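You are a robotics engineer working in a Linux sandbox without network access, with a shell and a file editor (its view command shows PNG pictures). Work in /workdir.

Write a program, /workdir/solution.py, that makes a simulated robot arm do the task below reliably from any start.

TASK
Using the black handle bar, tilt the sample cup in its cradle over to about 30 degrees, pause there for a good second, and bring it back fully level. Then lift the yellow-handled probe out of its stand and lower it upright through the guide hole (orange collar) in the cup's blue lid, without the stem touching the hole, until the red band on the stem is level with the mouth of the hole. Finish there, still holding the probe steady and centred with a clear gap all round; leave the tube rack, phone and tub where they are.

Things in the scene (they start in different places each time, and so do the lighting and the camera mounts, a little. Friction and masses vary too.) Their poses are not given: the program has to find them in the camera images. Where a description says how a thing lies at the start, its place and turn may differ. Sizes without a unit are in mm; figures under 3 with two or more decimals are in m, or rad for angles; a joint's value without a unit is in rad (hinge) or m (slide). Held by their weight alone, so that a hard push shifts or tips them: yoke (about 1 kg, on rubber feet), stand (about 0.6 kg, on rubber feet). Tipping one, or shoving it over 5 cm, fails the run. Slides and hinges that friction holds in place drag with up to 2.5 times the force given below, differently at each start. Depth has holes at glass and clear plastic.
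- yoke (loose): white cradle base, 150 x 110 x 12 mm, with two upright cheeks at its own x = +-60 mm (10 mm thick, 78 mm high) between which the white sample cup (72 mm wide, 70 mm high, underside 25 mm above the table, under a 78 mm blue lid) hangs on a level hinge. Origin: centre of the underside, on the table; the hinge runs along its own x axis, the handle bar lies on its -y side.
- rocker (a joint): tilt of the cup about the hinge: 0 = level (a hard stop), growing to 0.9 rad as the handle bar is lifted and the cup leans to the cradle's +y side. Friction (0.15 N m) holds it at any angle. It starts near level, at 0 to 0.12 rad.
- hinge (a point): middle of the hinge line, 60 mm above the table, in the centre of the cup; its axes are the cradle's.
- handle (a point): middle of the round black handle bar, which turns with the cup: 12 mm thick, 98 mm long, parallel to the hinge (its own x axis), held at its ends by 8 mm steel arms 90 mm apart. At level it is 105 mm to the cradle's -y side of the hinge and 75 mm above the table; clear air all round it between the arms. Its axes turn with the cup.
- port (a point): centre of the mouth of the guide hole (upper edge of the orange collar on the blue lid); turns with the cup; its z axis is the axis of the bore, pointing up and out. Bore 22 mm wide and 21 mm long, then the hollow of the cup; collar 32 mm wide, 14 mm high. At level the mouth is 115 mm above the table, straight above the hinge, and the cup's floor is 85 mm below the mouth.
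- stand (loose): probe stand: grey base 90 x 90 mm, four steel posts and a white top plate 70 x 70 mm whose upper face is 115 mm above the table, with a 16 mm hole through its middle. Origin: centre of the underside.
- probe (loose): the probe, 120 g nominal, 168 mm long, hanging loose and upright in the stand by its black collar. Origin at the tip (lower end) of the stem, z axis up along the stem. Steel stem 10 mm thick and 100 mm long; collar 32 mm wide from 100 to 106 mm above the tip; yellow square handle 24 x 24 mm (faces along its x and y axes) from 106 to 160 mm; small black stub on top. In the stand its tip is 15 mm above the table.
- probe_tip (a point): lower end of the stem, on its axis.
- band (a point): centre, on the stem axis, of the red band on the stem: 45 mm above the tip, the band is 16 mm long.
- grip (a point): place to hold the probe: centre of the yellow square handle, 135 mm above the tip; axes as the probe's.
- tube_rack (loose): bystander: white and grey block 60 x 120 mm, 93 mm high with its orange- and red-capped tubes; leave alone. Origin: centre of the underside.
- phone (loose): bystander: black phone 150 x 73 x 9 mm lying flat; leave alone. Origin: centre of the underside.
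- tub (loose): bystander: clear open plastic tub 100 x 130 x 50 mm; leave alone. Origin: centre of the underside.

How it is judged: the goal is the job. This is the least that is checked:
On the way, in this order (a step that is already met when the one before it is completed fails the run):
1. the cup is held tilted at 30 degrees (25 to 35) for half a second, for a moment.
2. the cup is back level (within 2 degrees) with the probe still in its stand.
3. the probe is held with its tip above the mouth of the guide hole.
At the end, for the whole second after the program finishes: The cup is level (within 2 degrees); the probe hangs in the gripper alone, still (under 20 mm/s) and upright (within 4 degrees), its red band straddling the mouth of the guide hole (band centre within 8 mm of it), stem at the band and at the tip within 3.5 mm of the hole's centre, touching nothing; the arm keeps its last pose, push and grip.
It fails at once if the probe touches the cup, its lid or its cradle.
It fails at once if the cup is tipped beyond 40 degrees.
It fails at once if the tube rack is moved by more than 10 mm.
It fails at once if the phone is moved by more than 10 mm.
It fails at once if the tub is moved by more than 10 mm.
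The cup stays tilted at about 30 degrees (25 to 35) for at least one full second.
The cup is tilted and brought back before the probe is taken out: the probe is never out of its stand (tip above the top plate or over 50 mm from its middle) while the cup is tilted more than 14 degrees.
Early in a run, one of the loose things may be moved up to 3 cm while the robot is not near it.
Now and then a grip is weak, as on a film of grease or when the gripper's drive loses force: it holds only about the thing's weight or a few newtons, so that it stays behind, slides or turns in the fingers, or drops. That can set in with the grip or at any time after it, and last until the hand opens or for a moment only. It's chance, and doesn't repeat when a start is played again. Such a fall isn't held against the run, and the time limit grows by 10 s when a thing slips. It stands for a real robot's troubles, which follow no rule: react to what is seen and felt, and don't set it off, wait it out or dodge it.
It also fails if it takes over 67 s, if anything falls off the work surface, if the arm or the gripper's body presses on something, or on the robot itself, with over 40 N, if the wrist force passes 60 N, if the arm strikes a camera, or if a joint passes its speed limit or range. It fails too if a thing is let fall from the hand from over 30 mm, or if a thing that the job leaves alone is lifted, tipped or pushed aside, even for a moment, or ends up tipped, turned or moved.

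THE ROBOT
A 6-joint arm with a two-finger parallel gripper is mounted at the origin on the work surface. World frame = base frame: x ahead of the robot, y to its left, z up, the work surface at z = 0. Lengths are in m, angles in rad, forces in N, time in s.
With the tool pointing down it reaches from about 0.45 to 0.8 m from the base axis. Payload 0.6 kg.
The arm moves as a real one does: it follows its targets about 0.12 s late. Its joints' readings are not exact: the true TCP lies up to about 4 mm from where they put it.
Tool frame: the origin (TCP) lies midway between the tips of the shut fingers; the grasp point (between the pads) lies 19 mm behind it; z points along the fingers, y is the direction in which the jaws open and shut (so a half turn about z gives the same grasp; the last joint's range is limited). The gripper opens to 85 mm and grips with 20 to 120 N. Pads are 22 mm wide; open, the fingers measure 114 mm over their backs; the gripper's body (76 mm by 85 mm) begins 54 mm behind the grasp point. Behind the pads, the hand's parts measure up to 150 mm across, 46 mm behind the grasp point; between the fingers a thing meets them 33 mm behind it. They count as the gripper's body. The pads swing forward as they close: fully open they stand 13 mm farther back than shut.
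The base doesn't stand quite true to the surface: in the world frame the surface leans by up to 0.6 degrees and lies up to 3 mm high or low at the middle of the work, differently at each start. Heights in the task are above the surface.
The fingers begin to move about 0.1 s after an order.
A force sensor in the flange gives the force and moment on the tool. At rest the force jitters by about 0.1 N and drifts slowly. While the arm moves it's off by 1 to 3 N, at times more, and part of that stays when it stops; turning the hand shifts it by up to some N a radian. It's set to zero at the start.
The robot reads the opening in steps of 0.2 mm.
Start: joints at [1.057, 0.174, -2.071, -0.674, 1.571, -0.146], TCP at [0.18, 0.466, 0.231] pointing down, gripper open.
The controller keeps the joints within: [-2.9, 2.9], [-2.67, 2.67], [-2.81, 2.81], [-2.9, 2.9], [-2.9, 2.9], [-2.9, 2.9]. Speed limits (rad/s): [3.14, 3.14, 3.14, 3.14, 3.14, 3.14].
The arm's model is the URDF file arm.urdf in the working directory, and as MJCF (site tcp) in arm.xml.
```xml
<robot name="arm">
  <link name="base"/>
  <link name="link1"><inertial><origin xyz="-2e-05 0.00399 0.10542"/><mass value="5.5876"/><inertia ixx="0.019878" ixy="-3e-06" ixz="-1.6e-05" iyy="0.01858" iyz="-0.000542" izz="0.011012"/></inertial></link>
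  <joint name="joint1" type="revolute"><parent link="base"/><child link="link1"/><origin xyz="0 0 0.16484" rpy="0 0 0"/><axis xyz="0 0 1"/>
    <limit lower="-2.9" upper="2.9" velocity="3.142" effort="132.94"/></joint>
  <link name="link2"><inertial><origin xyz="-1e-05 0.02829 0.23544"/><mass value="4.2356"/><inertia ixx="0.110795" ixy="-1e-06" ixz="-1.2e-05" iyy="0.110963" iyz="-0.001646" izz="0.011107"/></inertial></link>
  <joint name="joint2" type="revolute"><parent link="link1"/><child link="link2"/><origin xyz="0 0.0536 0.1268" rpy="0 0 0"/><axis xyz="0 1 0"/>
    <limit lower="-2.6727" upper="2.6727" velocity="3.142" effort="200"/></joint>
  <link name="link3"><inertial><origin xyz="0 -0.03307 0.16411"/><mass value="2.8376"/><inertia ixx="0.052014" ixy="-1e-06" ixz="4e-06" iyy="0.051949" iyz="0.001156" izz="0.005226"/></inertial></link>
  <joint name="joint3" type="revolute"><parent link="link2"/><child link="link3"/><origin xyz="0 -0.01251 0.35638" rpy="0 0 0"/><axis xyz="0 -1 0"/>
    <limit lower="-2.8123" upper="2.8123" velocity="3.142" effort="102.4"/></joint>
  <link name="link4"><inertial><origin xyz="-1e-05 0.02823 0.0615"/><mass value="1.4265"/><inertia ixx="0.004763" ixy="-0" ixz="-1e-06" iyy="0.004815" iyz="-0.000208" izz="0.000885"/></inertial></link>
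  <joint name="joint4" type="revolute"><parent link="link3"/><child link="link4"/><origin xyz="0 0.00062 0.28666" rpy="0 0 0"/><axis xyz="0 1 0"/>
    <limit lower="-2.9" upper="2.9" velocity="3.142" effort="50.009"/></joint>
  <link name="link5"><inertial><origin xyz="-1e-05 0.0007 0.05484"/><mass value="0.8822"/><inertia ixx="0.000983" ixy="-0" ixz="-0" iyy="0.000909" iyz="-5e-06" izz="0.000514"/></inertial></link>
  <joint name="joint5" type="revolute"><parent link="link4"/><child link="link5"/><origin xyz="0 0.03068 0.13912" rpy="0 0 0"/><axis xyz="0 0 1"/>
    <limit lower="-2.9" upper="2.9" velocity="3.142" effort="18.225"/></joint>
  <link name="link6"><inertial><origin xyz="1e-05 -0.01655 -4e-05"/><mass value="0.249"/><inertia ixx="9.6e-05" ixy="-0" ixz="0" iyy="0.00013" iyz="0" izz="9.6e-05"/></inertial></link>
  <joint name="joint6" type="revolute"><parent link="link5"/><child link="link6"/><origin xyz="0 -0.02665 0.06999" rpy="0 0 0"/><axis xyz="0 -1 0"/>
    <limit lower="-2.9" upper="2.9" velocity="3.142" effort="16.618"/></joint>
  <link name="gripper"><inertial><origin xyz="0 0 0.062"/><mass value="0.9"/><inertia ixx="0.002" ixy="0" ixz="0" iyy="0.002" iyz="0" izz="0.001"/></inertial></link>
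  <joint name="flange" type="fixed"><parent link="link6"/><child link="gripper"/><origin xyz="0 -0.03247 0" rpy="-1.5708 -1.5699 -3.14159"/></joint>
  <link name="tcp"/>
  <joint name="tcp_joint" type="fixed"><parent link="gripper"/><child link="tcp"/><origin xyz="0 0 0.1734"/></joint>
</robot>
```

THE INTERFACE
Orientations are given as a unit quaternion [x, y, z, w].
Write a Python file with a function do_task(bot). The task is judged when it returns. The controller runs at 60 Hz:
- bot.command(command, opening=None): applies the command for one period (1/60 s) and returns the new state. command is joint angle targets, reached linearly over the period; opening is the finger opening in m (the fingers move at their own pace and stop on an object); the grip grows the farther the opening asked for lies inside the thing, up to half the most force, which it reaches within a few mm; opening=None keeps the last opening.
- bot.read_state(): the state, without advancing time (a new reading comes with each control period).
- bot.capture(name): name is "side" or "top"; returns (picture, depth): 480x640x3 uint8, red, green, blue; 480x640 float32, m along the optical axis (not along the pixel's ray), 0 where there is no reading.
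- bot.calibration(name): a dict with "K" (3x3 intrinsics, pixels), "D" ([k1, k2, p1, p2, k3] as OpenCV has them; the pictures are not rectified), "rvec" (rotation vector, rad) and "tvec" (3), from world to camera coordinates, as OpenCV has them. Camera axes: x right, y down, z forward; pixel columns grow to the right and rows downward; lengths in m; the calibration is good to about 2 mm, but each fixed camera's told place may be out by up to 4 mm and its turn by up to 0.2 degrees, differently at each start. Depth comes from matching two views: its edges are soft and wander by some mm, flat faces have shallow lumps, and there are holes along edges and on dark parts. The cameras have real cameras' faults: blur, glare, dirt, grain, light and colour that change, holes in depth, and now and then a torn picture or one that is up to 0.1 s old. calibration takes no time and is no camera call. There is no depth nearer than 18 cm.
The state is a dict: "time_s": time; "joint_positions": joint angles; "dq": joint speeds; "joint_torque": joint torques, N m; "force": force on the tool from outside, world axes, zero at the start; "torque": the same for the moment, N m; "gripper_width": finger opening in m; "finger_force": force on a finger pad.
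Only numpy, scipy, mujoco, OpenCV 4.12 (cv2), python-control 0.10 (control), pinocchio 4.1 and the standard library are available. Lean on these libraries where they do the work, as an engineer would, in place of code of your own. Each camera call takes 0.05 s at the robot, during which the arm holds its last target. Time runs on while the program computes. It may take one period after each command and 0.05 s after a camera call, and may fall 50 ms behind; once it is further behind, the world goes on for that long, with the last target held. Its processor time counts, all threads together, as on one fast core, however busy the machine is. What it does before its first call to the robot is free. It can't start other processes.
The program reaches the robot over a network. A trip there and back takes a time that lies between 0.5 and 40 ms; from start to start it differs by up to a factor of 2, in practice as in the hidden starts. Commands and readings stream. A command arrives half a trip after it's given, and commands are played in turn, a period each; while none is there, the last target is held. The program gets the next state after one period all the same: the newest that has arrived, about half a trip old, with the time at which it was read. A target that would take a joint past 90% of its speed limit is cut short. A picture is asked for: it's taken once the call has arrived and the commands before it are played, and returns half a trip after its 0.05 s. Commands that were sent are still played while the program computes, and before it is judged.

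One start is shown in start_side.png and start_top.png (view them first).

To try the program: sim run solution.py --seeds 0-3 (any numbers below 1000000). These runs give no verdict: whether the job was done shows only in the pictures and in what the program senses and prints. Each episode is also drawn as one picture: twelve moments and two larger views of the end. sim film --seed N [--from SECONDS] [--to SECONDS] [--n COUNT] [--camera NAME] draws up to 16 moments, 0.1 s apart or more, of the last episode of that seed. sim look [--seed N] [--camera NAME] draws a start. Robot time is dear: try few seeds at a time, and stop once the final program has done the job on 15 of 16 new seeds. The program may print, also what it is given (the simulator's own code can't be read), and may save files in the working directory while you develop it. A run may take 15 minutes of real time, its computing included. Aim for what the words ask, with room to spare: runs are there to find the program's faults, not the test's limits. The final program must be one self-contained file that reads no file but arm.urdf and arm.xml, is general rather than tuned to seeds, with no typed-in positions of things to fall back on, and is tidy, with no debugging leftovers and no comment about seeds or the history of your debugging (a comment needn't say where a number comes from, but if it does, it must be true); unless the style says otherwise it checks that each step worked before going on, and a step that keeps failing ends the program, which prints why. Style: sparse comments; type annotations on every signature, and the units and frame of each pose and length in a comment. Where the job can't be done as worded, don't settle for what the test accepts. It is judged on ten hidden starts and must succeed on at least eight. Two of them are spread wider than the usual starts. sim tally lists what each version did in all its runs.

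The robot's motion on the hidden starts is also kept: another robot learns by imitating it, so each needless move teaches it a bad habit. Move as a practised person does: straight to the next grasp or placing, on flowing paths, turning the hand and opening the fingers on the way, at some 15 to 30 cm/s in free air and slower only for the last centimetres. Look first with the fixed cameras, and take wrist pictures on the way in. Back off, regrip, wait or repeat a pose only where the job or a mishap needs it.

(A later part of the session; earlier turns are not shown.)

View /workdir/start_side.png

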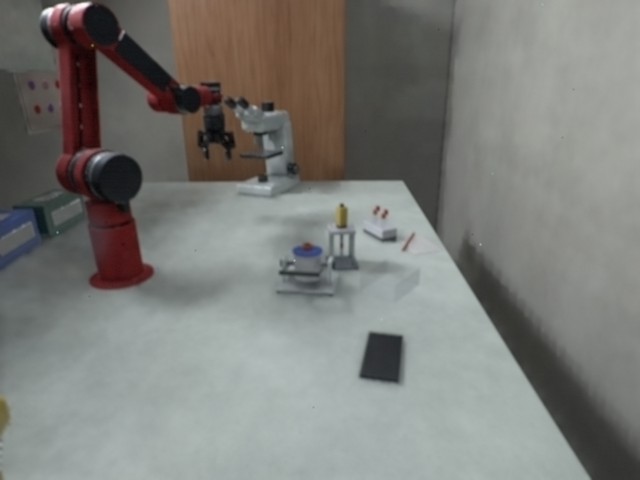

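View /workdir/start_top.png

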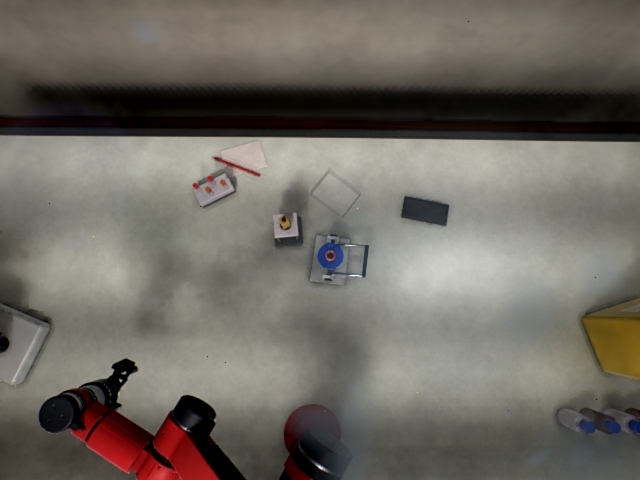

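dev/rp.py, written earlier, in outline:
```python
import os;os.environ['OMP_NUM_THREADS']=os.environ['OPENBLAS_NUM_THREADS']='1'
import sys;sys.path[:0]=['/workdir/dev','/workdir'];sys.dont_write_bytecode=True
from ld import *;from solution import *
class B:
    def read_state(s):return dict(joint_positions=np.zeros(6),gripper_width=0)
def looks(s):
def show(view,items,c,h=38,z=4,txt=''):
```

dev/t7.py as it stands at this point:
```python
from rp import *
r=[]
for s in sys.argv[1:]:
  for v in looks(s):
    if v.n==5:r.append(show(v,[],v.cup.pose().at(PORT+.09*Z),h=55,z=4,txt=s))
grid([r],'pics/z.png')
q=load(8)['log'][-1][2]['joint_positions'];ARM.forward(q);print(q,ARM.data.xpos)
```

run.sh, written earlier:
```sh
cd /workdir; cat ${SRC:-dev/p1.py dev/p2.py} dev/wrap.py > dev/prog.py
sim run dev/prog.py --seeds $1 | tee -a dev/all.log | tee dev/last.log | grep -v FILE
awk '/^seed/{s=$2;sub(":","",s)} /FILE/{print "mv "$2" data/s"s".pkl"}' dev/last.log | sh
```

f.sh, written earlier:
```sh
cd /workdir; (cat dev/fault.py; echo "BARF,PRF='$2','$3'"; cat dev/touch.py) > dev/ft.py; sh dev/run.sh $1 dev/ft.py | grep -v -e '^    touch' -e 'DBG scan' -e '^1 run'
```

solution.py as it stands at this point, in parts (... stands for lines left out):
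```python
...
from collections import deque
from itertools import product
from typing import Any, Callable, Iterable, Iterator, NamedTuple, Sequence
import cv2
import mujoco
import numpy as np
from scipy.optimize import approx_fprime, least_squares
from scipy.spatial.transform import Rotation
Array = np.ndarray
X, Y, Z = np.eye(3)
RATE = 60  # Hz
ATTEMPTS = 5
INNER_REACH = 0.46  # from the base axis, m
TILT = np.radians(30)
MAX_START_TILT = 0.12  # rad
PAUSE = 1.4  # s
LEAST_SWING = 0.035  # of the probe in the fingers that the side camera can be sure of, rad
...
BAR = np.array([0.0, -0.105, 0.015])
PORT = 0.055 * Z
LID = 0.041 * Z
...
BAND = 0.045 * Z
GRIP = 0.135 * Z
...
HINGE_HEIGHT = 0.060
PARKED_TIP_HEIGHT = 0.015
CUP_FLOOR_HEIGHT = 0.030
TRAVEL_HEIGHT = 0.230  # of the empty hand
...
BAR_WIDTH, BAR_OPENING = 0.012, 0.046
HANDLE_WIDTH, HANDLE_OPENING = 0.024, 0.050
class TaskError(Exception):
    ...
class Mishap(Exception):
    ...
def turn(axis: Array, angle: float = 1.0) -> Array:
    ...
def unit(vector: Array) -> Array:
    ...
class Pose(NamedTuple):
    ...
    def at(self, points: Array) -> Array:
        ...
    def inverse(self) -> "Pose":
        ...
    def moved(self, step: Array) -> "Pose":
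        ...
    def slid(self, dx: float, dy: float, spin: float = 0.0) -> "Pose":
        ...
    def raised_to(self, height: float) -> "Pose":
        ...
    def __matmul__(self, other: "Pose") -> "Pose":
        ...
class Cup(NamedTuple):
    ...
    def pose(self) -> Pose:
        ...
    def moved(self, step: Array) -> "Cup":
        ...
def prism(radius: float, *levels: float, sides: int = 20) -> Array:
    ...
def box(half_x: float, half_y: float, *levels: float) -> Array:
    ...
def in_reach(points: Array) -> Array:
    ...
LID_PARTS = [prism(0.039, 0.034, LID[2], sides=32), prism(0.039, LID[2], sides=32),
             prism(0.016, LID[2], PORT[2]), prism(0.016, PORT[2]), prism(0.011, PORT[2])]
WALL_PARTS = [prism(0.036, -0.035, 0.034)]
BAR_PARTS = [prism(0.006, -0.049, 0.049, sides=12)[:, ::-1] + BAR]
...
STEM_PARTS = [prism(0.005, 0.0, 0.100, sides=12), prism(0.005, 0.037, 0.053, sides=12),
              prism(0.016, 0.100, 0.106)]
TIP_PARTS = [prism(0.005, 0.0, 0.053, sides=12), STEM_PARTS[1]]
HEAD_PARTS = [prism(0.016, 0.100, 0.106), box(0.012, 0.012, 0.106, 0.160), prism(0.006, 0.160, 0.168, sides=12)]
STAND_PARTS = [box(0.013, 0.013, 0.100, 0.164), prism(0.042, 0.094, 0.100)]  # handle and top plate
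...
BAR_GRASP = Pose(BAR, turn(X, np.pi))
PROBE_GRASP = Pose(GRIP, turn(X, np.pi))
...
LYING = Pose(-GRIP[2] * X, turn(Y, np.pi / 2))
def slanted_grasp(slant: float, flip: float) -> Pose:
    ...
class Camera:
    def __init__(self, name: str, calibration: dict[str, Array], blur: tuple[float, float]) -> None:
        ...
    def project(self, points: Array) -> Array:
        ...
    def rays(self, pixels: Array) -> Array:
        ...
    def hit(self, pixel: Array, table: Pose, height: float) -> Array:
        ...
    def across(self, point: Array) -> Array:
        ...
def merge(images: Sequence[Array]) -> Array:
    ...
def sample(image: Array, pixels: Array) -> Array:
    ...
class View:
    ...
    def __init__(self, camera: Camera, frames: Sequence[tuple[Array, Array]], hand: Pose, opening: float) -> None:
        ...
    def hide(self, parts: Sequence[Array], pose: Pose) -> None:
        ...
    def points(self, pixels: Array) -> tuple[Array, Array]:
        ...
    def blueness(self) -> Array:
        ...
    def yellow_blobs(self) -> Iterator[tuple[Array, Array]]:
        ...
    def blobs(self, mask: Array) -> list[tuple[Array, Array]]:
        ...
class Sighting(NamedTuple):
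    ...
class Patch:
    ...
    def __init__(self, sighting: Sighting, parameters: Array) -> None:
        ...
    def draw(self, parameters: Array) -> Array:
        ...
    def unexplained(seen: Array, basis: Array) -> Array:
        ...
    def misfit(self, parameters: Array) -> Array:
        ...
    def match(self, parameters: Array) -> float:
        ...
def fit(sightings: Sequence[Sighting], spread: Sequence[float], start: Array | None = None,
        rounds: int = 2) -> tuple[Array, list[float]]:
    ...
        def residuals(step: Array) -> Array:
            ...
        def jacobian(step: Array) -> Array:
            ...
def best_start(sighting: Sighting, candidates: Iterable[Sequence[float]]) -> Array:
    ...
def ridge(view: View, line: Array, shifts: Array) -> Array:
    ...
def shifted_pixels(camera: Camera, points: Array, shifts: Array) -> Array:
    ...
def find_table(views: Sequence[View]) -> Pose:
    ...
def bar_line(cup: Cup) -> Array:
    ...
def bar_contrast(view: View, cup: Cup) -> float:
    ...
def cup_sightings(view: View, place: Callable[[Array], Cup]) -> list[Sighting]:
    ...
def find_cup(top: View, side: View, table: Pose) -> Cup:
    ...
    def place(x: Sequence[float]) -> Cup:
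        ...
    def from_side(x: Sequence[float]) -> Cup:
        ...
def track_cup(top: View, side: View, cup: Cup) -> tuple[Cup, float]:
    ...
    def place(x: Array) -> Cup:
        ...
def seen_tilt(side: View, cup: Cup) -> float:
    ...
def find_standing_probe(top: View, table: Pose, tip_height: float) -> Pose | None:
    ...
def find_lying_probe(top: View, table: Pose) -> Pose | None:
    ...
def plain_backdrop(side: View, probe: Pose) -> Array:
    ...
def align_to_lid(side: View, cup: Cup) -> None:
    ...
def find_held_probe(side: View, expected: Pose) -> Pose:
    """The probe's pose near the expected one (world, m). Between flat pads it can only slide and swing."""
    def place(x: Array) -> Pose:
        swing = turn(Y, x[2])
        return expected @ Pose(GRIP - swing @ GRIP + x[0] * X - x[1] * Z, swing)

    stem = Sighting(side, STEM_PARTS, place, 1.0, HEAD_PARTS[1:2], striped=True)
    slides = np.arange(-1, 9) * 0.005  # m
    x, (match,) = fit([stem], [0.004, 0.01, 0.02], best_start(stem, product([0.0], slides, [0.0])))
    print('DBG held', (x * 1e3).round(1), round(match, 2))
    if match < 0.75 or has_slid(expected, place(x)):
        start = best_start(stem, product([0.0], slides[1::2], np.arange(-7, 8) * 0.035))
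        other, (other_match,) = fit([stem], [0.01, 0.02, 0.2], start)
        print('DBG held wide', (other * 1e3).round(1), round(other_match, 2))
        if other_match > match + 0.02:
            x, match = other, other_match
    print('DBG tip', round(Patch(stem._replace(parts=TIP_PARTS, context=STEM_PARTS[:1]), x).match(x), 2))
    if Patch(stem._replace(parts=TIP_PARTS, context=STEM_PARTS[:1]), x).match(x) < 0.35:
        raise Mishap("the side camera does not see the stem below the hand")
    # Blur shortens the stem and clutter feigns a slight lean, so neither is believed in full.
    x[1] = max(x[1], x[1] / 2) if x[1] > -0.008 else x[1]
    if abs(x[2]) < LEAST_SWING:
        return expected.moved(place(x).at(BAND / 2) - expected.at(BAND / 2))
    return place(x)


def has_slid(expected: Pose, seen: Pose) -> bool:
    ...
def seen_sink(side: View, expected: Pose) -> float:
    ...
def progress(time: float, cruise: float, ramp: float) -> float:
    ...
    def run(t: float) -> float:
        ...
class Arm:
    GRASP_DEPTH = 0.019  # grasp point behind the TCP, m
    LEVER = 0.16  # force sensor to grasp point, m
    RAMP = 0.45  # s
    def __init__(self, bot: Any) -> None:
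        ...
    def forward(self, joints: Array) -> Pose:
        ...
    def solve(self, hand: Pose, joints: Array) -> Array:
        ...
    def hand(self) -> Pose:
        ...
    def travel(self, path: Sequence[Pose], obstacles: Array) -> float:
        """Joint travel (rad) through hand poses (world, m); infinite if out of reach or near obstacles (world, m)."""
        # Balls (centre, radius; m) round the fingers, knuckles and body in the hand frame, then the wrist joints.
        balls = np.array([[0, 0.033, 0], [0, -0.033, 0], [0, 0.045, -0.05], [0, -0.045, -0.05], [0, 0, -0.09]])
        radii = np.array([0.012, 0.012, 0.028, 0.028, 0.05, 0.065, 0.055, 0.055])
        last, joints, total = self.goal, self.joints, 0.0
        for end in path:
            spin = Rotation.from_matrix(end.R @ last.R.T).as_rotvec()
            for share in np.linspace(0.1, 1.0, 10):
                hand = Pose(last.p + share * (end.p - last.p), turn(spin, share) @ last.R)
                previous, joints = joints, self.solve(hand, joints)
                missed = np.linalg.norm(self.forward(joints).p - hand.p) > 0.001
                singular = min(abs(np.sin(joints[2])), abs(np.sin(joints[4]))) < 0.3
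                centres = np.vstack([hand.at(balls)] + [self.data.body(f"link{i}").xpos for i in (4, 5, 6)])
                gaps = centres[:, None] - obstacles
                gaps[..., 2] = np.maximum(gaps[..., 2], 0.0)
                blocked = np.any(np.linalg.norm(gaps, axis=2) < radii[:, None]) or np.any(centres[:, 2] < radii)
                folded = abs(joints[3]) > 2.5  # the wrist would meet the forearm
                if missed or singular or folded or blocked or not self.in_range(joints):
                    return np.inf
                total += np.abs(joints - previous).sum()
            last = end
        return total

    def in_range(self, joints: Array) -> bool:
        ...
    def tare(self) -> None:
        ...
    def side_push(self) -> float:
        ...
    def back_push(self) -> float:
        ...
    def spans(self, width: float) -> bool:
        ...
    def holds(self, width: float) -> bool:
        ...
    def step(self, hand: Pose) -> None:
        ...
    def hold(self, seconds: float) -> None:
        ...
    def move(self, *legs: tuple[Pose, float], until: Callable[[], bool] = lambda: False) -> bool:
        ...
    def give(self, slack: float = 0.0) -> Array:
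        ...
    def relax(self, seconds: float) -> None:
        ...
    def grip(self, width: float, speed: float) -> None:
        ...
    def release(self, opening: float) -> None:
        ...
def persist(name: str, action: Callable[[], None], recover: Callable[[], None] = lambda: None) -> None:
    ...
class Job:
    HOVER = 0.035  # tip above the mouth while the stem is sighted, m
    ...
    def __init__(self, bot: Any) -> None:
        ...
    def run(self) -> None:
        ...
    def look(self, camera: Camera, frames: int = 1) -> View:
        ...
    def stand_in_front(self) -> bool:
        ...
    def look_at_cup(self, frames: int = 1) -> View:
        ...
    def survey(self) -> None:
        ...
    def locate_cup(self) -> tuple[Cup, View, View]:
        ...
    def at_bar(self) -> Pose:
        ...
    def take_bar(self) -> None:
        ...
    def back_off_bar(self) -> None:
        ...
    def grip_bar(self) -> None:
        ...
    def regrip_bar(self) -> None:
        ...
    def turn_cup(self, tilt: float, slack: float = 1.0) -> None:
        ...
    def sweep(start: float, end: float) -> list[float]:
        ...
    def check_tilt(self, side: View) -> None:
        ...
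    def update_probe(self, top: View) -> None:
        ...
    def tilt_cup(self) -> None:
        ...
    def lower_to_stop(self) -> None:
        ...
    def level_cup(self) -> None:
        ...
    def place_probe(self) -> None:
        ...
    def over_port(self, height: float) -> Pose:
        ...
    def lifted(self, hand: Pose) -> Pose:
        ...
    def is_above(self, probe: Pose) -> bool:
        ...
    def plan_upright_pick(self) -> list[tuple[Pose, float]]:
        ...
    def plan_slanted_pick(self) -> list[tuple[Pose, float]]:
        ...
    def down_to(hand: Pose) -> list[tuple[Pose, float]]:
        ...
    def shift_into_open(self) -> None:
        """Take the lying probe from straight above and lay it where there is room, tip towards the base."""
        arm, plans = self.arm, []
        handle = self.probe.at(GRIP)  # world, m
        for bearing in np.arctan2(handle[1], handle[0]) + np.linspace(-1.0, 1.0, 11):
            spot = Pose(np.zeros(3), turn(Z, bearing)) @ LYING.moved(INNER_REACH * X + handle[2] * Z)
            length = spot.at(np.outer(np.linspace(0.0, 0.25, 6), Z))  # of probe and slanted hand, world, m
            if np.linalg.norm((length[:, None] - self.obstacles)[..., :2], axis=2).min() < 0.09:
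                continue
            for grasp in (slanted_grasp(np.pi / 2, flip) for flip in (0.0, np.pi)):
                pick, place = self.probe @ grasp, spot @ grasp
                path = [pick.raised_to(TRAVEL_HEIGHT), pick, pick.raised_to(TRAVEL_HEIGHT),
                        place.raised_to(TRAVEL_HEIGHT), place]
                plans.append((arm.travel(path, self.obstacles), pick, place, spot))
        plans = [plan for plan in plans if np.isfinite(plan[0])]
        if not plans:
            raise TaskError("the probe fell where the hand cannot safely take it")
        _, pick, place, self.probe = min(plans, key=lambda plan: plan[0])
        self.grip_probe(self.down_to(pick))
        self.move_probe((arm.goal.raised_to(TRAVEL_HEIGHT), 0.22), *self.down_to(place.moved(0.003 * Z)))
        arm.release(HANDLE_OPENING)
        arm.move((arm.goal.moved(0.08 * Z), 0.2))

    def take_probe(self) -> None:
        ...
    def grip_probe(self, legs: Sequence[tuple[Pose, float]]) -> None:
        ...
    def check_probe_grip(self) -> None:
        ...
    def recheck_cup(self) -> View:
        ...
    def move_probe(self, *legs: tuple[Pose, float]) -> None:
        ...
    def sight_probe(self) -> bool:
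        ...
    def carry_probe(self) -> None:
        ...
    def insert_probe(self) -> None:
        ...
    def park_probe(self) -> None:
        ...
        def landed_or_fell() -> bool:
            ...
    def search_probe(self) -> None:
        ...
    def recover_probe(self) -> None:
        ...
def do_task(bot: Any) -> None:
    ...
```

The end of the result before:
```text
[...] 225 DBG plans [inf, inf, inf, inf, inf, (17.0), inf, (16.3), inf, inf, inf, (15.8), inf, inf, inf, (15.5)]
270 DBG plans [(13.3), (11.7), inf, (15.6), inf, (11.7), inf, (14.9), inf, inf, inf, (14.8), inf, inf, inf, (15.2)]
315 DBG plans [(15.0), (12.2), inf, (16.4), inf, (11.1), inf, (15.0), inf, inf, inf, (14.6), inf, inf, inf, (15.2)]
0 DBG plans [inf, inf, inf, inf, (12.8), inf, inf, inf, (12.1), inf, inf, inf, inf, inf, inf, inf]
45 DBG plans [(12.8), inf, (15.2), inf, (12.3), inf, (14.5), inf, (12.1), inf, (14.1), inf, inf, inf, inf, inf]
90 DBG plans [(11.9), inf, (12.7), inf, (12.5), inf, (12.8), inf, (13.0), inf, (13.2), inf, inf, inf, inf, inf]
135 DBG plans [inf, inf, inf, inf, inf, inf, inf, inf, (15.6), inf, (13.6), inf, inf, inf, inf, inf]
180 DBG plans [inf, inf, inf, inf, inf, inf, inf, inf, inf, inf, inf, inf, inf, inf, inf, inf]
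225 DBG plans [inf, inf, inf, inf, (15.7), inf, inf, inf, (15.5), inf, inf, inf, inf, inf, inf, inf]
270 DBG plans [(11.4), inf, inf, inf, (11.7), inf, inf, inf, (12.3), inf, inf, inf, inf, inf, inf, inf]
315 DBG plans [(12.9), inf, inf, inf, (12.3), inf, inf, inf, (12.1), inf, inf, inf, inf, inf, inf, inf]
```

```bash
cd /workdir; cat > dev/e8.py <<'E'
exec(open('dev/ed.py').read())
rep("abs(joints[3]) > 2.5","abs(joints[3]) > 2.65")
rep("match(x) < 0.35","match(x) < 0.2")
rep("spot = Pose(np.zeros(3), turn(Z, bearing)) @ LYING.moved(INNER_REACH * X + handle[2] * Z)","spot = Pose(handle[2] * Z, turn(Z, bearing)).slid(INNER_REACH, 0.0, np.pi / 4) @ LYING")
rep("room, tip towards the base.","room, aslant to the arm.")
rep("np.linspace(-1.0, 1.0, 11)","np.linspace(-1.2, 1.2, 17)")
open('solution.py','w').write(s)
E
python dev/e8.py; sh dev/f.sh 8 - C | sed -n '1,2p;/INJECT/,$p'; sh dev/f.sh 9 - C | sed -n '1,2p;/INJECT/,$p'; sh dev/run.sh 14-21 dev/touch.py | grep -v -e '^    touch' -e drawn -e scan -e crown
```

```text
seed 8: ran (28.63 s, 1.29 s of it while the program computed)
  peaks (forces smoothed over 0.04 s; joint_speed as a share of its limit): {'wrist_N': 8.61, 'joint_speed': 0.35}
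    INJECT C 18.9667
    placing the probe: the grip on the probe gave way
    placing the probe: the probe fell
    DBG track [-0.   0.4 -0. ] [0.0001 0.0004] [0.97 0.94 0.98 0.75]
    DBG probe [ 0.4351 -0.2116  0.016 ] 1.0 0.64
    DBG crown 14 0.081
    DBG lying [0.438 0.008 0.017] [-1.00e-03  2.00e-03  1.53e+00] 0.9 0.8383973951945839
    DBG plans [inf, inf, inf, inf, inf, inf, inf, inf, inf, inf, inf, inf, inf, inf, inf, inf]
    DBG grip 27.0 None [ 0.  -0.1 -0. ] -0.3 0.02256 60
    placing the probe: the grip on the probe gave way
    stopped: the probe slipped again after it was picked up from the table
    WEAK [19.5833 27.3333] 4.164060324430466
seed 8 drawn, picture: /workdir/pics/film_36_8.png
seed 9: ran (51.79 s, 1.44 s of it while the program computed)
  peaks (forces smoothed over 0.04 s; joint_speed as a share of its limit): {'wrist_N': 6.09, 'joint_speed': 0.34}
    INJECT C 19.8667
    placing the probe: the grip on the probe gave way
    placing the probe: the probe fell
    DBG track [-0.1  0.3 -0. ] [-0.      0.0003] [0.97 0.57 0.96 0.64]
    DBG lying [ 0.624 -0.102  0.016] [-3.000e-03  2.000e-03  3.006e+00] 0.88 0.8178526853239143
    DBG plans [inf, inf, inf, inf, inf, inf, inf, inf, inf, inf, np.float64(12.5), inf, inf, inf, np.float64(13.2), inf]
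    DBG grip 28.0 None [0. 0. 0.] 0.1 0.02256 60
    DBG clutter 0.0 0.0
    DBG lid [ 0.3 -0.4] 0.97
    DBG held [ 3.4 -3.2 71.1] 0.98
    DBG held wide [ 3.5 -3.2 72.3] 0.98
    DBG tip 0.98
    DBG lid [0. 0.] 0.97
    DBG held [ 0.1 -1.6 -0. ] 0.98
    DBG tip 0.97
    DBG sink [0.98 0.86 0.73 0.69 0.63 0.53 0.47 0.49 0.5  0.46]
    DBG final 37.1
    CENTRE ERR hand y -0.62 x 0.21  half gaps 6.55 6.80 [-0.51 -0.12 -0.85]
    BAND ABOVE MOUTH -0.6
    WEAK [20.4833 20.65  ] 0.0
seed 9 drawn, picture: /workdir/pics/film_37_9.png
seed 14: ran (37.89 s, 0.81 s of it while the program computed)
  peaks (forces smoothed over 0.04 s; joint_speed as a share of its limit): {'wrist_N': 7.97, 'joint_speed': 0.22}
  printed:
    DBG probe [0.6262 0.2369 0.0138] -36.0 0.83
    DBG cup [ 0.571 -0.072  0.06 ] yaw 17.0 tilt 0.091 [-0.0001 -0.0048] [0.95 0.9  0.94 0.59]
    DBG track [20.7 -5.5  0.1] [0.0002 0.0008] [0.96 0.   0.   0.54]
    DBG grip 7.7 0.0007200000000000002 [ 0.   1.2 -0. ] 1.1 0.00992 58
    DBG seen tilt 0.524 0.52 [0.07 0.11 0.13 0.14 0.13 0.11 0.07] 0.14
    DBG probe [0.6262 0.237  0.0138] -33.0 0.79
    DBG stop -0.004 4.7 1.5
    DBG track [-0.1  1.5 -0. ] [ 0.0004 -0.0016] [0.93 0.   0.   0.78]
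    DBG seen tilt 0.0 0.02 [0.16 0.19 0.2  0.16] 0.202
    DBG probe [0.6261 0.2369 0.0138] -34.0 0.8
    DBG shift [ 0.5 -1.6  0. ] 1.9 1.9
    DBG grip 17.5 None [ 0.  -0.1 -0. ] -0.5 0.025120000000000003 59
    DBG track [-0.1 -0.  -0. ] [-0.0001 -0.    ] [0.97 0.91 0.96 0.53]
    DBG clutter 0.0532 -0.03
    DBG lid [ 0.1 -1. ] 0.93
    DBG held [-2.4 -2.4  3. ] 0.97
    DBG tip 0.97
    DBG sink [0.55 0.51 0.4  0.36 0.26 0.17 0.16 0.13 0.16 0.22]
    DBG final 23.5
    CENTRE ERR hand y 0.08 x 0.51  half gaps 6.46 6.60 [0.96 0.28 0.  ]
    BAND ABOVE MOUTH -1.4
seed 15: ran (37.21 s, 0.79 s of it while the program computed)
  peaks (forces smoothed over 0.04 s; joint_speed as a share of its limit): {'wrist_N': 7.18, 'joint_speed': 0.39}
  printed:
    DBG probe [ 0.4471 -0.1578  0.0119] -24.0 0.76
    DBG cup [0.454 0.167 0.06 ] yaw 339.0 tilt 0.114 [ 0.0008 -0.0026] [0.97 0.91 0.96 0.9 ]
    DBG track [19.1 15.   0.1] [ 0.0005 -0.0002] [0.98 0.   0.95 0.65]
    DBG grip 7.6 -0.0004000000000000002 [-0.  -0.7  0. ] -1.0 0.00992 58
    DBG seen tilt 0.524 0.51 [0.21 0.24 0.25 0.23 0.19 0.13 0.05] 0.251
    DBG probe [ 0.4476 -0.1579  0.0119] -24.0 0.76
    DBG stop -0.013 4.5 1.5
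    DBG track [ 0.3 -1.4 -0. ] [ 0.0008 -0.0012] [0.98 0.   0.98 0.8 ]
    DBG seen tilt 0.0 0.0 [0.33 0.32 0.28 0.22] 0.328
    DBG probe [ 0.4476 -0.1578  0.0119] -24.0 0.76
    DBG shift [0.2 0.4 0. ] -1.3 1.9
    DBG grip 17.0 None [0.  0.1 0. ] 0.3 0.023360000000000002 59
    DBG track [0.1 0.8 0. ] [-0.0002  0.0008] [0.97 0.93 0.98 0.73]
    DBG clutter 0.0002 0.0
    DBG lid [-0.5 -2.1] 0.94
    DBG held [ 0.4 -2.5 -3.1] 0.83
    DBG tip 0.96
    DBG sink [0.96 0.92 0.84 0.8  0.73 0.64 0.62 0.64 0.65 0.63]
    DBG final 22.8
    CENTRE ERR hand y -0.05 x 0.14  half gaps 6.47 6.52 [ 0.93 -0.36 -0.  ]
    BAND ABOVE MOUTH -0.9
seed 16: ran (37.6 s, 0.52 s of it while the program computed)
  peaks (forces smoothed over 0.04 s; joint_speed as a share of its limit): {'wrist_N': 7.18, 'joint_speed': 0.37}
  printed:
    DBG probe [0.5599 0.2148 0.0159] 26.0 0.83
    DBG cup [ 0.424 -0.098  0.063] yaw 353.0 tilt 0.092 [-0.0002 -0.0001] [0.97 0.85 0.99 0.71]
    DBG track [ -6.7 -18.1   0.1] [ 0.0016 -0.0007] [0.89 0.   0.98 0.72]
    DBG grip 7.5 -0.00544 [ 0.  -6.2 -0. ] -2.7 0.00992 58
    DBG seen tilt 0.524 0.49 [ 0.22  0.21  0.18  0.13  0.08  0.02 -0.04] 0.217
    DBG probe [0.5598 0.2148 0.0159] 23.0 0.83
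    DBG stop -0.001 4.8 2.3
    DBG track [-1.  -6.2  0. ] [-0.0002 -0.0003] [0.9  0.   0.   0.67]
    DBG seen tilt 0.0 0.0 [0.09 0.09 0.09 0.08] 0.095
    DBG probe [0.5597 0.2147 0.0159] 23.0 0.84
    DBG shift [ 0.6  5.2 -0.1] 0.9 -2.4
    DBG grip 17.4 None [ 0.  0. -0.] 0.0 0.023360000000000002 59
    DBG track [ 0.   0.3 -0. ] [-0.      0.0003] [0.97 0.84 0.99 0.59]
    DBG clutter 0.0 0.0
    DBG lid [-0.1 -0.4] 0.98
    DBG held [-2.5 -2.  -0.8] 0.92
    DBG tip 0.95
    DBG sink [0.89 0.84 0.73 0.69 0.62 0.48 0.51 0.57 0.66 0.68]
    DBG final 23.3
    CENTRE ERR hand y 0.11 x -0.14  half gaps 6.49 6.52 [ 0.99 -0.12  0.  ]
    BAND ABOVE MOUTH -1.6
seed 17: ran (36.61 s, 0.82 s of it while the program computed)
  peaks (forces smoothed over 0.04 s; joint_speed as a share of its limit): {'wrist_N': 7.08, 'joint_speed': 0.37}
  printed:
    DBG probe [ 0.4369 -0.0646  0.0153] 4.0 0.86
    DBG cup [0.46  0.203 0.063] yaw 354.0 tilt 0.094 [ 0.0008 -0.0018] [0.96 0.87 0.96 0.48]
    DBG track [ -1.1 -16.5  -0.1] [-0.0025  0.0014] [0.   0.   0.96 0.53]
    DBG grip 7.4 0.0021600000000000005 [ 0.   2.9 -0. ] 3.5 0.01008 58
    DBG seen tilt 0.524 0.54 [0.04 0.06 0.08 0.11 0.14 0.15 0.14] 0.147
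    DBG probe [ 0.4373 -0.0645  0.0153] 4.0 0.85
    DBG stop -0.029 4.0 1.5
    DBG track [1.8 0.6 0. ] [-0.0013  0.0008] [0.97 0.   0.   0.45]
    DBG seen tilt 0.0 0.0 [0.14 0.11 0.08 0.06] 0.142
    DBG probe [ 0.4372 -0.0648  0.0153] 5.0 0.92
    DBG shift [-0.1 -1.3 -0. ] -1.0 1.9
    DBG grip 16.8 None [-0.  0.  0.] -0.0 0.023360000000000002 59
    DBG track [-0.1  0.8  0. ] [-0.0002  0.0008] [0.96 0.86 0.97 0.51]
    DBG clutter 0.0128 0.0
    DBG lid [ 1.1 -1.2] 0.98
    DBG held [ 1.5 -2.9 29.9] 0.72
    DBG held wide [ 3.4 -3.1 47.8] 0.7
    DBG tip 0.84
    DBG sink [0.85 0.82 0.78 0.75 0.7  0.62 0.65 0.65 0.63 0.62]
    DBG final 22.3
    CENTRE ERR hand y 0.05 x 2.13  half gaps 6.35 6.52 [ 0.99 -0.1   0.  ]
    BAND ABOVE MOUTH -1.7
seed 18: ran (39.61 s, 0.73 s of it while the program computed)
  peaks (forces smoothed over 0.04 s; joint_speed as a share of its limit): {'wrist_N': 6.11, 'joint_speed': 0.27}
  printed:
    DBG probe [0.466  0.2861 0.0175] 29.0 0.87
    DBG cup [ 0.626 -0.215  0.062] yaw 341.0 tilt 0.11 [-0.0005  0.0032] [0.96 0.89 0.96 0.68]
    DBG track [ 2.8 29.2  0.2] [-0.0007 -0.0015] [0.96 0.   0.97 0.68]
    DBG grip 8.0 -0.0012800000000000008 [-0.  -1.7 -0. ] -1.5 0.00992 58
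    DBG seen tilt 0.524 0.51 [0.2  0.23 0.23 0.22 0.18 0.13 0.07] 0.232
    DBG probe [0.4662 0.286  0.0175] 27.0 0.82
    DBG stop -0.011 4.1 1.5
    DBG track [-0.2 -2.1 -0. ] [0.0004 0.0009] [0.97 0.   0.   0.84]
    DBG seen tilt 0.0 0.0 [0.22 0.2  0.17 0.12] 0.221
    DBG probe [0.4661 0.286  0.0175] 34.0 0.8
    DBG shift [ 0.5  1.3 -0. ] -2.6 5.4
    DBG grip 18.5 None [ 0.   0.2 -0. ] 0.5 0.023360000000000002 59
    DBG track [0.1 0.5 0. ] [-0.0001  0.0005] [0.95 0.87 0.96 0.76]
    DBG clutter 0.0193 -0.025
    DBG lid [-0.3 -1.5] 0.93
    DBG held [-2.  -1.6  4.2] 0.96
    DBG tip 0.94
    DBG sink [0.91 0.79 0.67 0.62 0.59 0.43 0.43 0.43 0.44 0.41]
    DBG final 25.3
    CENTRE ERR hand y 0.05 x -0.01  half gaps 6.46 6.51 [ 0.95 -0.32  0.01]
    BAND ABOVE MOUTH -1.6
seed 19: ran (37.41 s, 0.78 s of it while the program computed)
  peaks (forces smoothed over 0.04 s; joint_speed as a share of its limit): {'wrist_N': 7.32, 'joint_speed': 0.24}
  printed:
    DBG probe [0.5063 0.116  0.0155] -26.0 0.85
    DBG cup [ 0.563 -0.157  0.059] yaw 340.0 tilt 0.071 [-0.0026 -0.0008] [0.96 0.79 0.97 0.75]
    DBG track [18.5 11.8  0.2] [-0.0015 -0.0006] [0.88 0.   0.91 0.58]
    DBG grip 7.7 0.0012000000000000005 [-0.  2.  0.] 3.3 0.00992 58
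    DBG seen tilt 0.524 0.52 [0.12 0.19 0.25 0.26 0.24 0.19 0.13] 0.259
    DBG probe [0.505  0.116  0.0155] 65.0 0.8
    DBG stop -0.01 4.3 1.5
    DBG track [1.  1.8 0. ] [-0.0027  0.0021] [0.86 0.   0.98 0.87]
    DBG seen tilt 0.0 0.0 [0.23 0.2  0.17 0.12] 0.231
    DBG probe [0.505  0.116  0.0155] 63.0 0.85
    DBG shift [-0.5 -1.4  0. ] 0.8 2.7
    DBG grip 17.5 None [-0.   0.1 -0. ] 0.8 0.023360000000000002 59
    DBG track [0.  0.8 0. ] [-0.0003  0.0008] [0.96 0.79 0.98 0.68]
    DBG clutter 1e-04 0.0
    DBG lid [0. 0.] 0.97
    DBG held [-1.5 -0.8 -7.7] 0.96
    DBG tip 0.97
    DBG sink [0.97 0.92 0.8  0.75 0.65 0.46 0.43 0.42 0.47 0.42]
    DBG final 23.0
    CENTRE ERR hand y 0.09 x -0.45  half gaps 6.48 6.51 [ 0.94 -0.34  0.  ]
    BAND ABOVE MOUTH -0.9
seed 20: ran (44.22 s, 0.92 s of it while the program computed)
  peaks (forces smoothed over 0.04 s; joint_speed as a share of its limit): {'wrist_N': 7.94, 'joint_speed': 0.24}
  printed:
    DBG probe [0.3969 0.1462 0.0134] 12.0 0.81
    DBG cup [ 0.52  -0.162  0.062] yaw 1.0 tilt 0.021 [-0.0001 -0.0046] [0.96 0.94 0.97 0.73]
    DBG track [ -0.7 -23.6   0.2] [-0.0013  0.0004] [0.98 0.   0.   0.74]
    DBG grip 7.8 -0.00536 [ 0.  -5.8  0. ] -1.7 0.00992 58
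    DBG seen tilt 0.524 0.5 [0.28 0.32 0.31 0.26 0.2  0.14 0.08] 0.319
    DBG probe [0.3971 0.1459 0.0135] 10.0 0.86
    DBG stop -0.002 4.1 1.5
    DBG track [ 0.  -6.3  0.1] [-0.0001 -0.0003] [0.81 0.   0.   0.73]
    DBG seen tilt 0.0 0.0 [0.28 0.21 0.14 0.06] 0.279
    DBG probe [0.3967 0.1461 0.0134] 11.0 0.88
    DBG shift [-0.1  5.7 -0.1] -2.1 4.6
    DBG grip 17.9 None [ 0.   0.1 -0. ] 0.3 0.023360000000000002 59
    DBG track [ 0.2  0.3 -0. ] [0.0002 0.0003] [0.96 0.93 0.97 0.73]
    placing the probe: no firm grip on the probe
    DBG grip 20.7 None [-0.  0.  0.] 0.1 0.023360000000000002 59
    DBG track [-0.   0.3 -0. ] [0.     0.0003] [0.96 0.93 0.97 0.73]
    placing the probe: no firm grip on the probe
    DBG grip 23.5 None [0. 0. 0.] 0.1 0.023360000000000002 59
    DBG track [-0.   0.3 -0. ] [-0.      0.0003] [0.97 0.93 0.97 0.73]
    DBG clutter 0.0035 0.0
    placing the probe: the grip on the probe gave way
    DBG clutter 0.0035 0.0
    DBG lid [ 0.1 -0.3] 0.95
    DBG held [-0.1  0.4  4.1] 0.89
    DBG tip 0.89
    DBG sink [0.85 0.8  0.64 0.56 0.48 0.33 0.26 0.4  0.48 0.54]
    DBG final 29.8
    CENTRE ERR hand y 0.11 x -0.21  half gaps 6.49 6.55 [1.   0.02 0.01]
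    BAND ABOVE MOUTH -1.4
    WEAK [18.0583 24.2083] 6.4840093034285085
seed 21: ran (37.98 s, 0.57 s of it while the program computed)
  peaks (forces smoothed over 0.04 s; joint_speed as a share of its limit): {'wrist_N': 7.0, 'joint_speed': 0.3}
  printed:
    DBG probe [ 0.5831 -0.2224  0.0165] 4.0 0.81
    DBG cup [0.526 0.204 0.061] yaw 341.0 tilt 0.023 [-0.0044 -0.0035] [0.97 0.93 0.96 0.66]
    DBG track [ 16.  -25.   -0.1] [-0.0008 -0.0006] [0.98 0.   0.95 0.66]
    DBG grip 7.7 0.00272 [-0.   3.4  0. ] 2.9 0.01008 58
    DBG seen tilt 0.524 0.53 [0.11 0.17 0.21 0.23 0.23 0.18 0.13] 0.226
    DBG probe [ 0.5809 -0.2226  0.0165] 4.0 0.81
    DBG stop -0.016 4.4 1.5
    DBG track [ 0.6  1.5 -0. ] [0.0001 0.0016] [0.96 0.   0.95 0.9 ]
    DBG seen tilt 0.0 0.0 [0.31 0.31 0.28 0.24] 0.31
    DBG probe [ 0.5809 -0.2226  0.0165] 4.0 0.81
    DBG shift [-0.8 -2.4  0. ] -1.7 2.6
    DBG grip 17.5 None [-0.  -0.1  0. ] -0.2 0.023360000000000002 59
    DBG track [ 0.1  0.3 -0. ] [0.     0.0003] [0.96 0.94 0.   0.65]
    DBG clutter 0.0 0.0
    DBG lid [-0.5 -2.1] 0.97
    DBG held [ 2.1 -3.1  6.7] 0.95
    DBG tip 0.96
    DBG sink [0.95 0.9  0.85 0.81 0.74 0.65 0.68 0.65 0.62 0.58]
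    DBG final 23.6
    CENTRE ERR hand y -0.08 x 0.14  half gaps 6.47 6.51 [ 0.95 -0.32 -0.01]
    BAND ABOVE MOUTH -0.8
8 run
```

```bash
cd /workdir; cat > dev/t7.py <<'E'
from rp import *
import io,contextlib
r=[]
for s in sys.argv[1:]:
  L=looks(s)
  for v in L:
    if v.n==5:
      with contextlib.redirect_stdout(io.StringIO()):align_to_lid(v,v.cup)
      e=v.h@PROBE_GRASP.inverse()
      def place(x):
        sw=turn(Y,x[2] if len(x)>2 else 0);return e@Pose(BAND/2-sw@BAND/2+x[0]*X-x[1]*Z,sw)
      st=Sighting(v,STEM_PARTS,place,1.,HEAD_PARTS[1:2],True);tp=st._replace(parts=TIP_PARTS,context=STEM_PARTS[:1])
      o=[fit([st],[.004,.01,.05]),fit([st],[.004,.01]),fit([tp],[.004,.01]),fit([tp],[.004,.01,.05])]
      print(s,*[f'{(x*1e3).round(1)} {m[0]:.2f} |' for x,m in o])
      if s in('17','14','18','20'):r.append(show(v,[],e.at(BAND*.7),h=36,z=7,txt=s))
grid([r],'pics/z.png')
E
python dev/t7.py 17 14 15 16 18 19 20 21 0 10 11 12 2
```

View /workdir/pics/z.png

```text
17 [-1.9 -3.1 35.9] 0.73 | [-2.  -2.7] 0.70 | [-1.8 -3.3] 0.85 | [-1.6 -3.3 13.9] 0.86 |
14 [-2.7 -2.4  2.7] 0.97 | [-2.6 -2.4] 0.97 | [-2.9 -0. ] 0.98 | [-2.9 -0.  -0.7] 0.98 |
15 [ 0.8 -2.5 -3.2] 0.83 | [ 0.7 -2.5] 0.83 | [ 1.2 -2.7] 0.96 | [  0.9  -2.7 -30.7] 0.97 |
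16 [-2.3 -1.9 -1.7] 0.92 | [-2.4 -1.9] 0.92 | [-2.2 -2.8] 0.96 | [ -2.   -2.9 -24.6] 0.97 |
18 [-2.5 -1.6  3.3] 0.96 | [-2.3 -1.6] 0.96 | [-2.5 -1.9] 0.94 | [-2.5 -1.9 -0.5] 0.94 |
19 [-0.6 -0.8 -8.3] 0.96 | [-0.9 -0.8] 0.96 | [-0.7 -1.7] 0.97 | [-0.7 -1.8 -1.1] 0.97 |
20 [-0.5  0.4  3.1] 0.89 | [-0.4  0.4] 0.89 | [ 0.1 -1.1] 0.92 | [ 0.3 -1.1 -9.3] 0.91 |
21 [ 1.3 -3.1  7.7] 0.95 | [ 1.4 -3.1] 0.95 | [ 1.4 -4.1] 0.97 | [ 1.4 -4.2 12.5] 0.97 |
0 [  0.9  11.4 -27.8] 0.89 | [ 0.3 13.8] 0.87 | [0.4 8.6] 0.94 | [  0.5   7.7 -10.2] 0.95 |
0 [  0.2  -5.  -22.8] 0.93 | [-0.2 -4.9] 0.92 | [ 0.  -5.2] 0.95 | [  0.2  -5.3 -19.7] 0.95 |
10 [  2.7  -3.7 -13. ] 0.95 | [ 2.4 -3.6] 0.95 | [ 2.4 -4.5] 0.97 | [  2.4  -4.6 -10.2] 0.98 |
11 [  2.3  -1.6 -17.6] 0.96 | [ 1.9 -1.8] 0.95 | [ 2.1 -2.2] 0.98 | [  2.5  -2.  -25.4] 0.98 |
12 [-2.8 -1.  -1.3] 0.91 | [-2.8 -1. ] 0.91 | [-2.7 -1.8] 0.97 | [-2.6 -1.7 -7.4] 0.97 |
12 [  8.3  -1.4 -66.8] 0.92 | [ 5.7 -1.2] 0.74 | [-7.9  5.5] 0.57 | [  3.1  -0.5 120. ] 0.59 |
12 [  9.   -1.3 -71.9] 0.91 | [ 6.4 -1.2] 0.70 | [0.  0.3] -0.17 | [-1.5  0.2 75.6] -0.04 |
2 [ 0.2 -2.7  4.2] 0.95 | [ 0.3 -2.7] 0.95 | [ 0.1 -3.2] 0.97 | [ 0.  -3.2  9. ] 0.98 |
```

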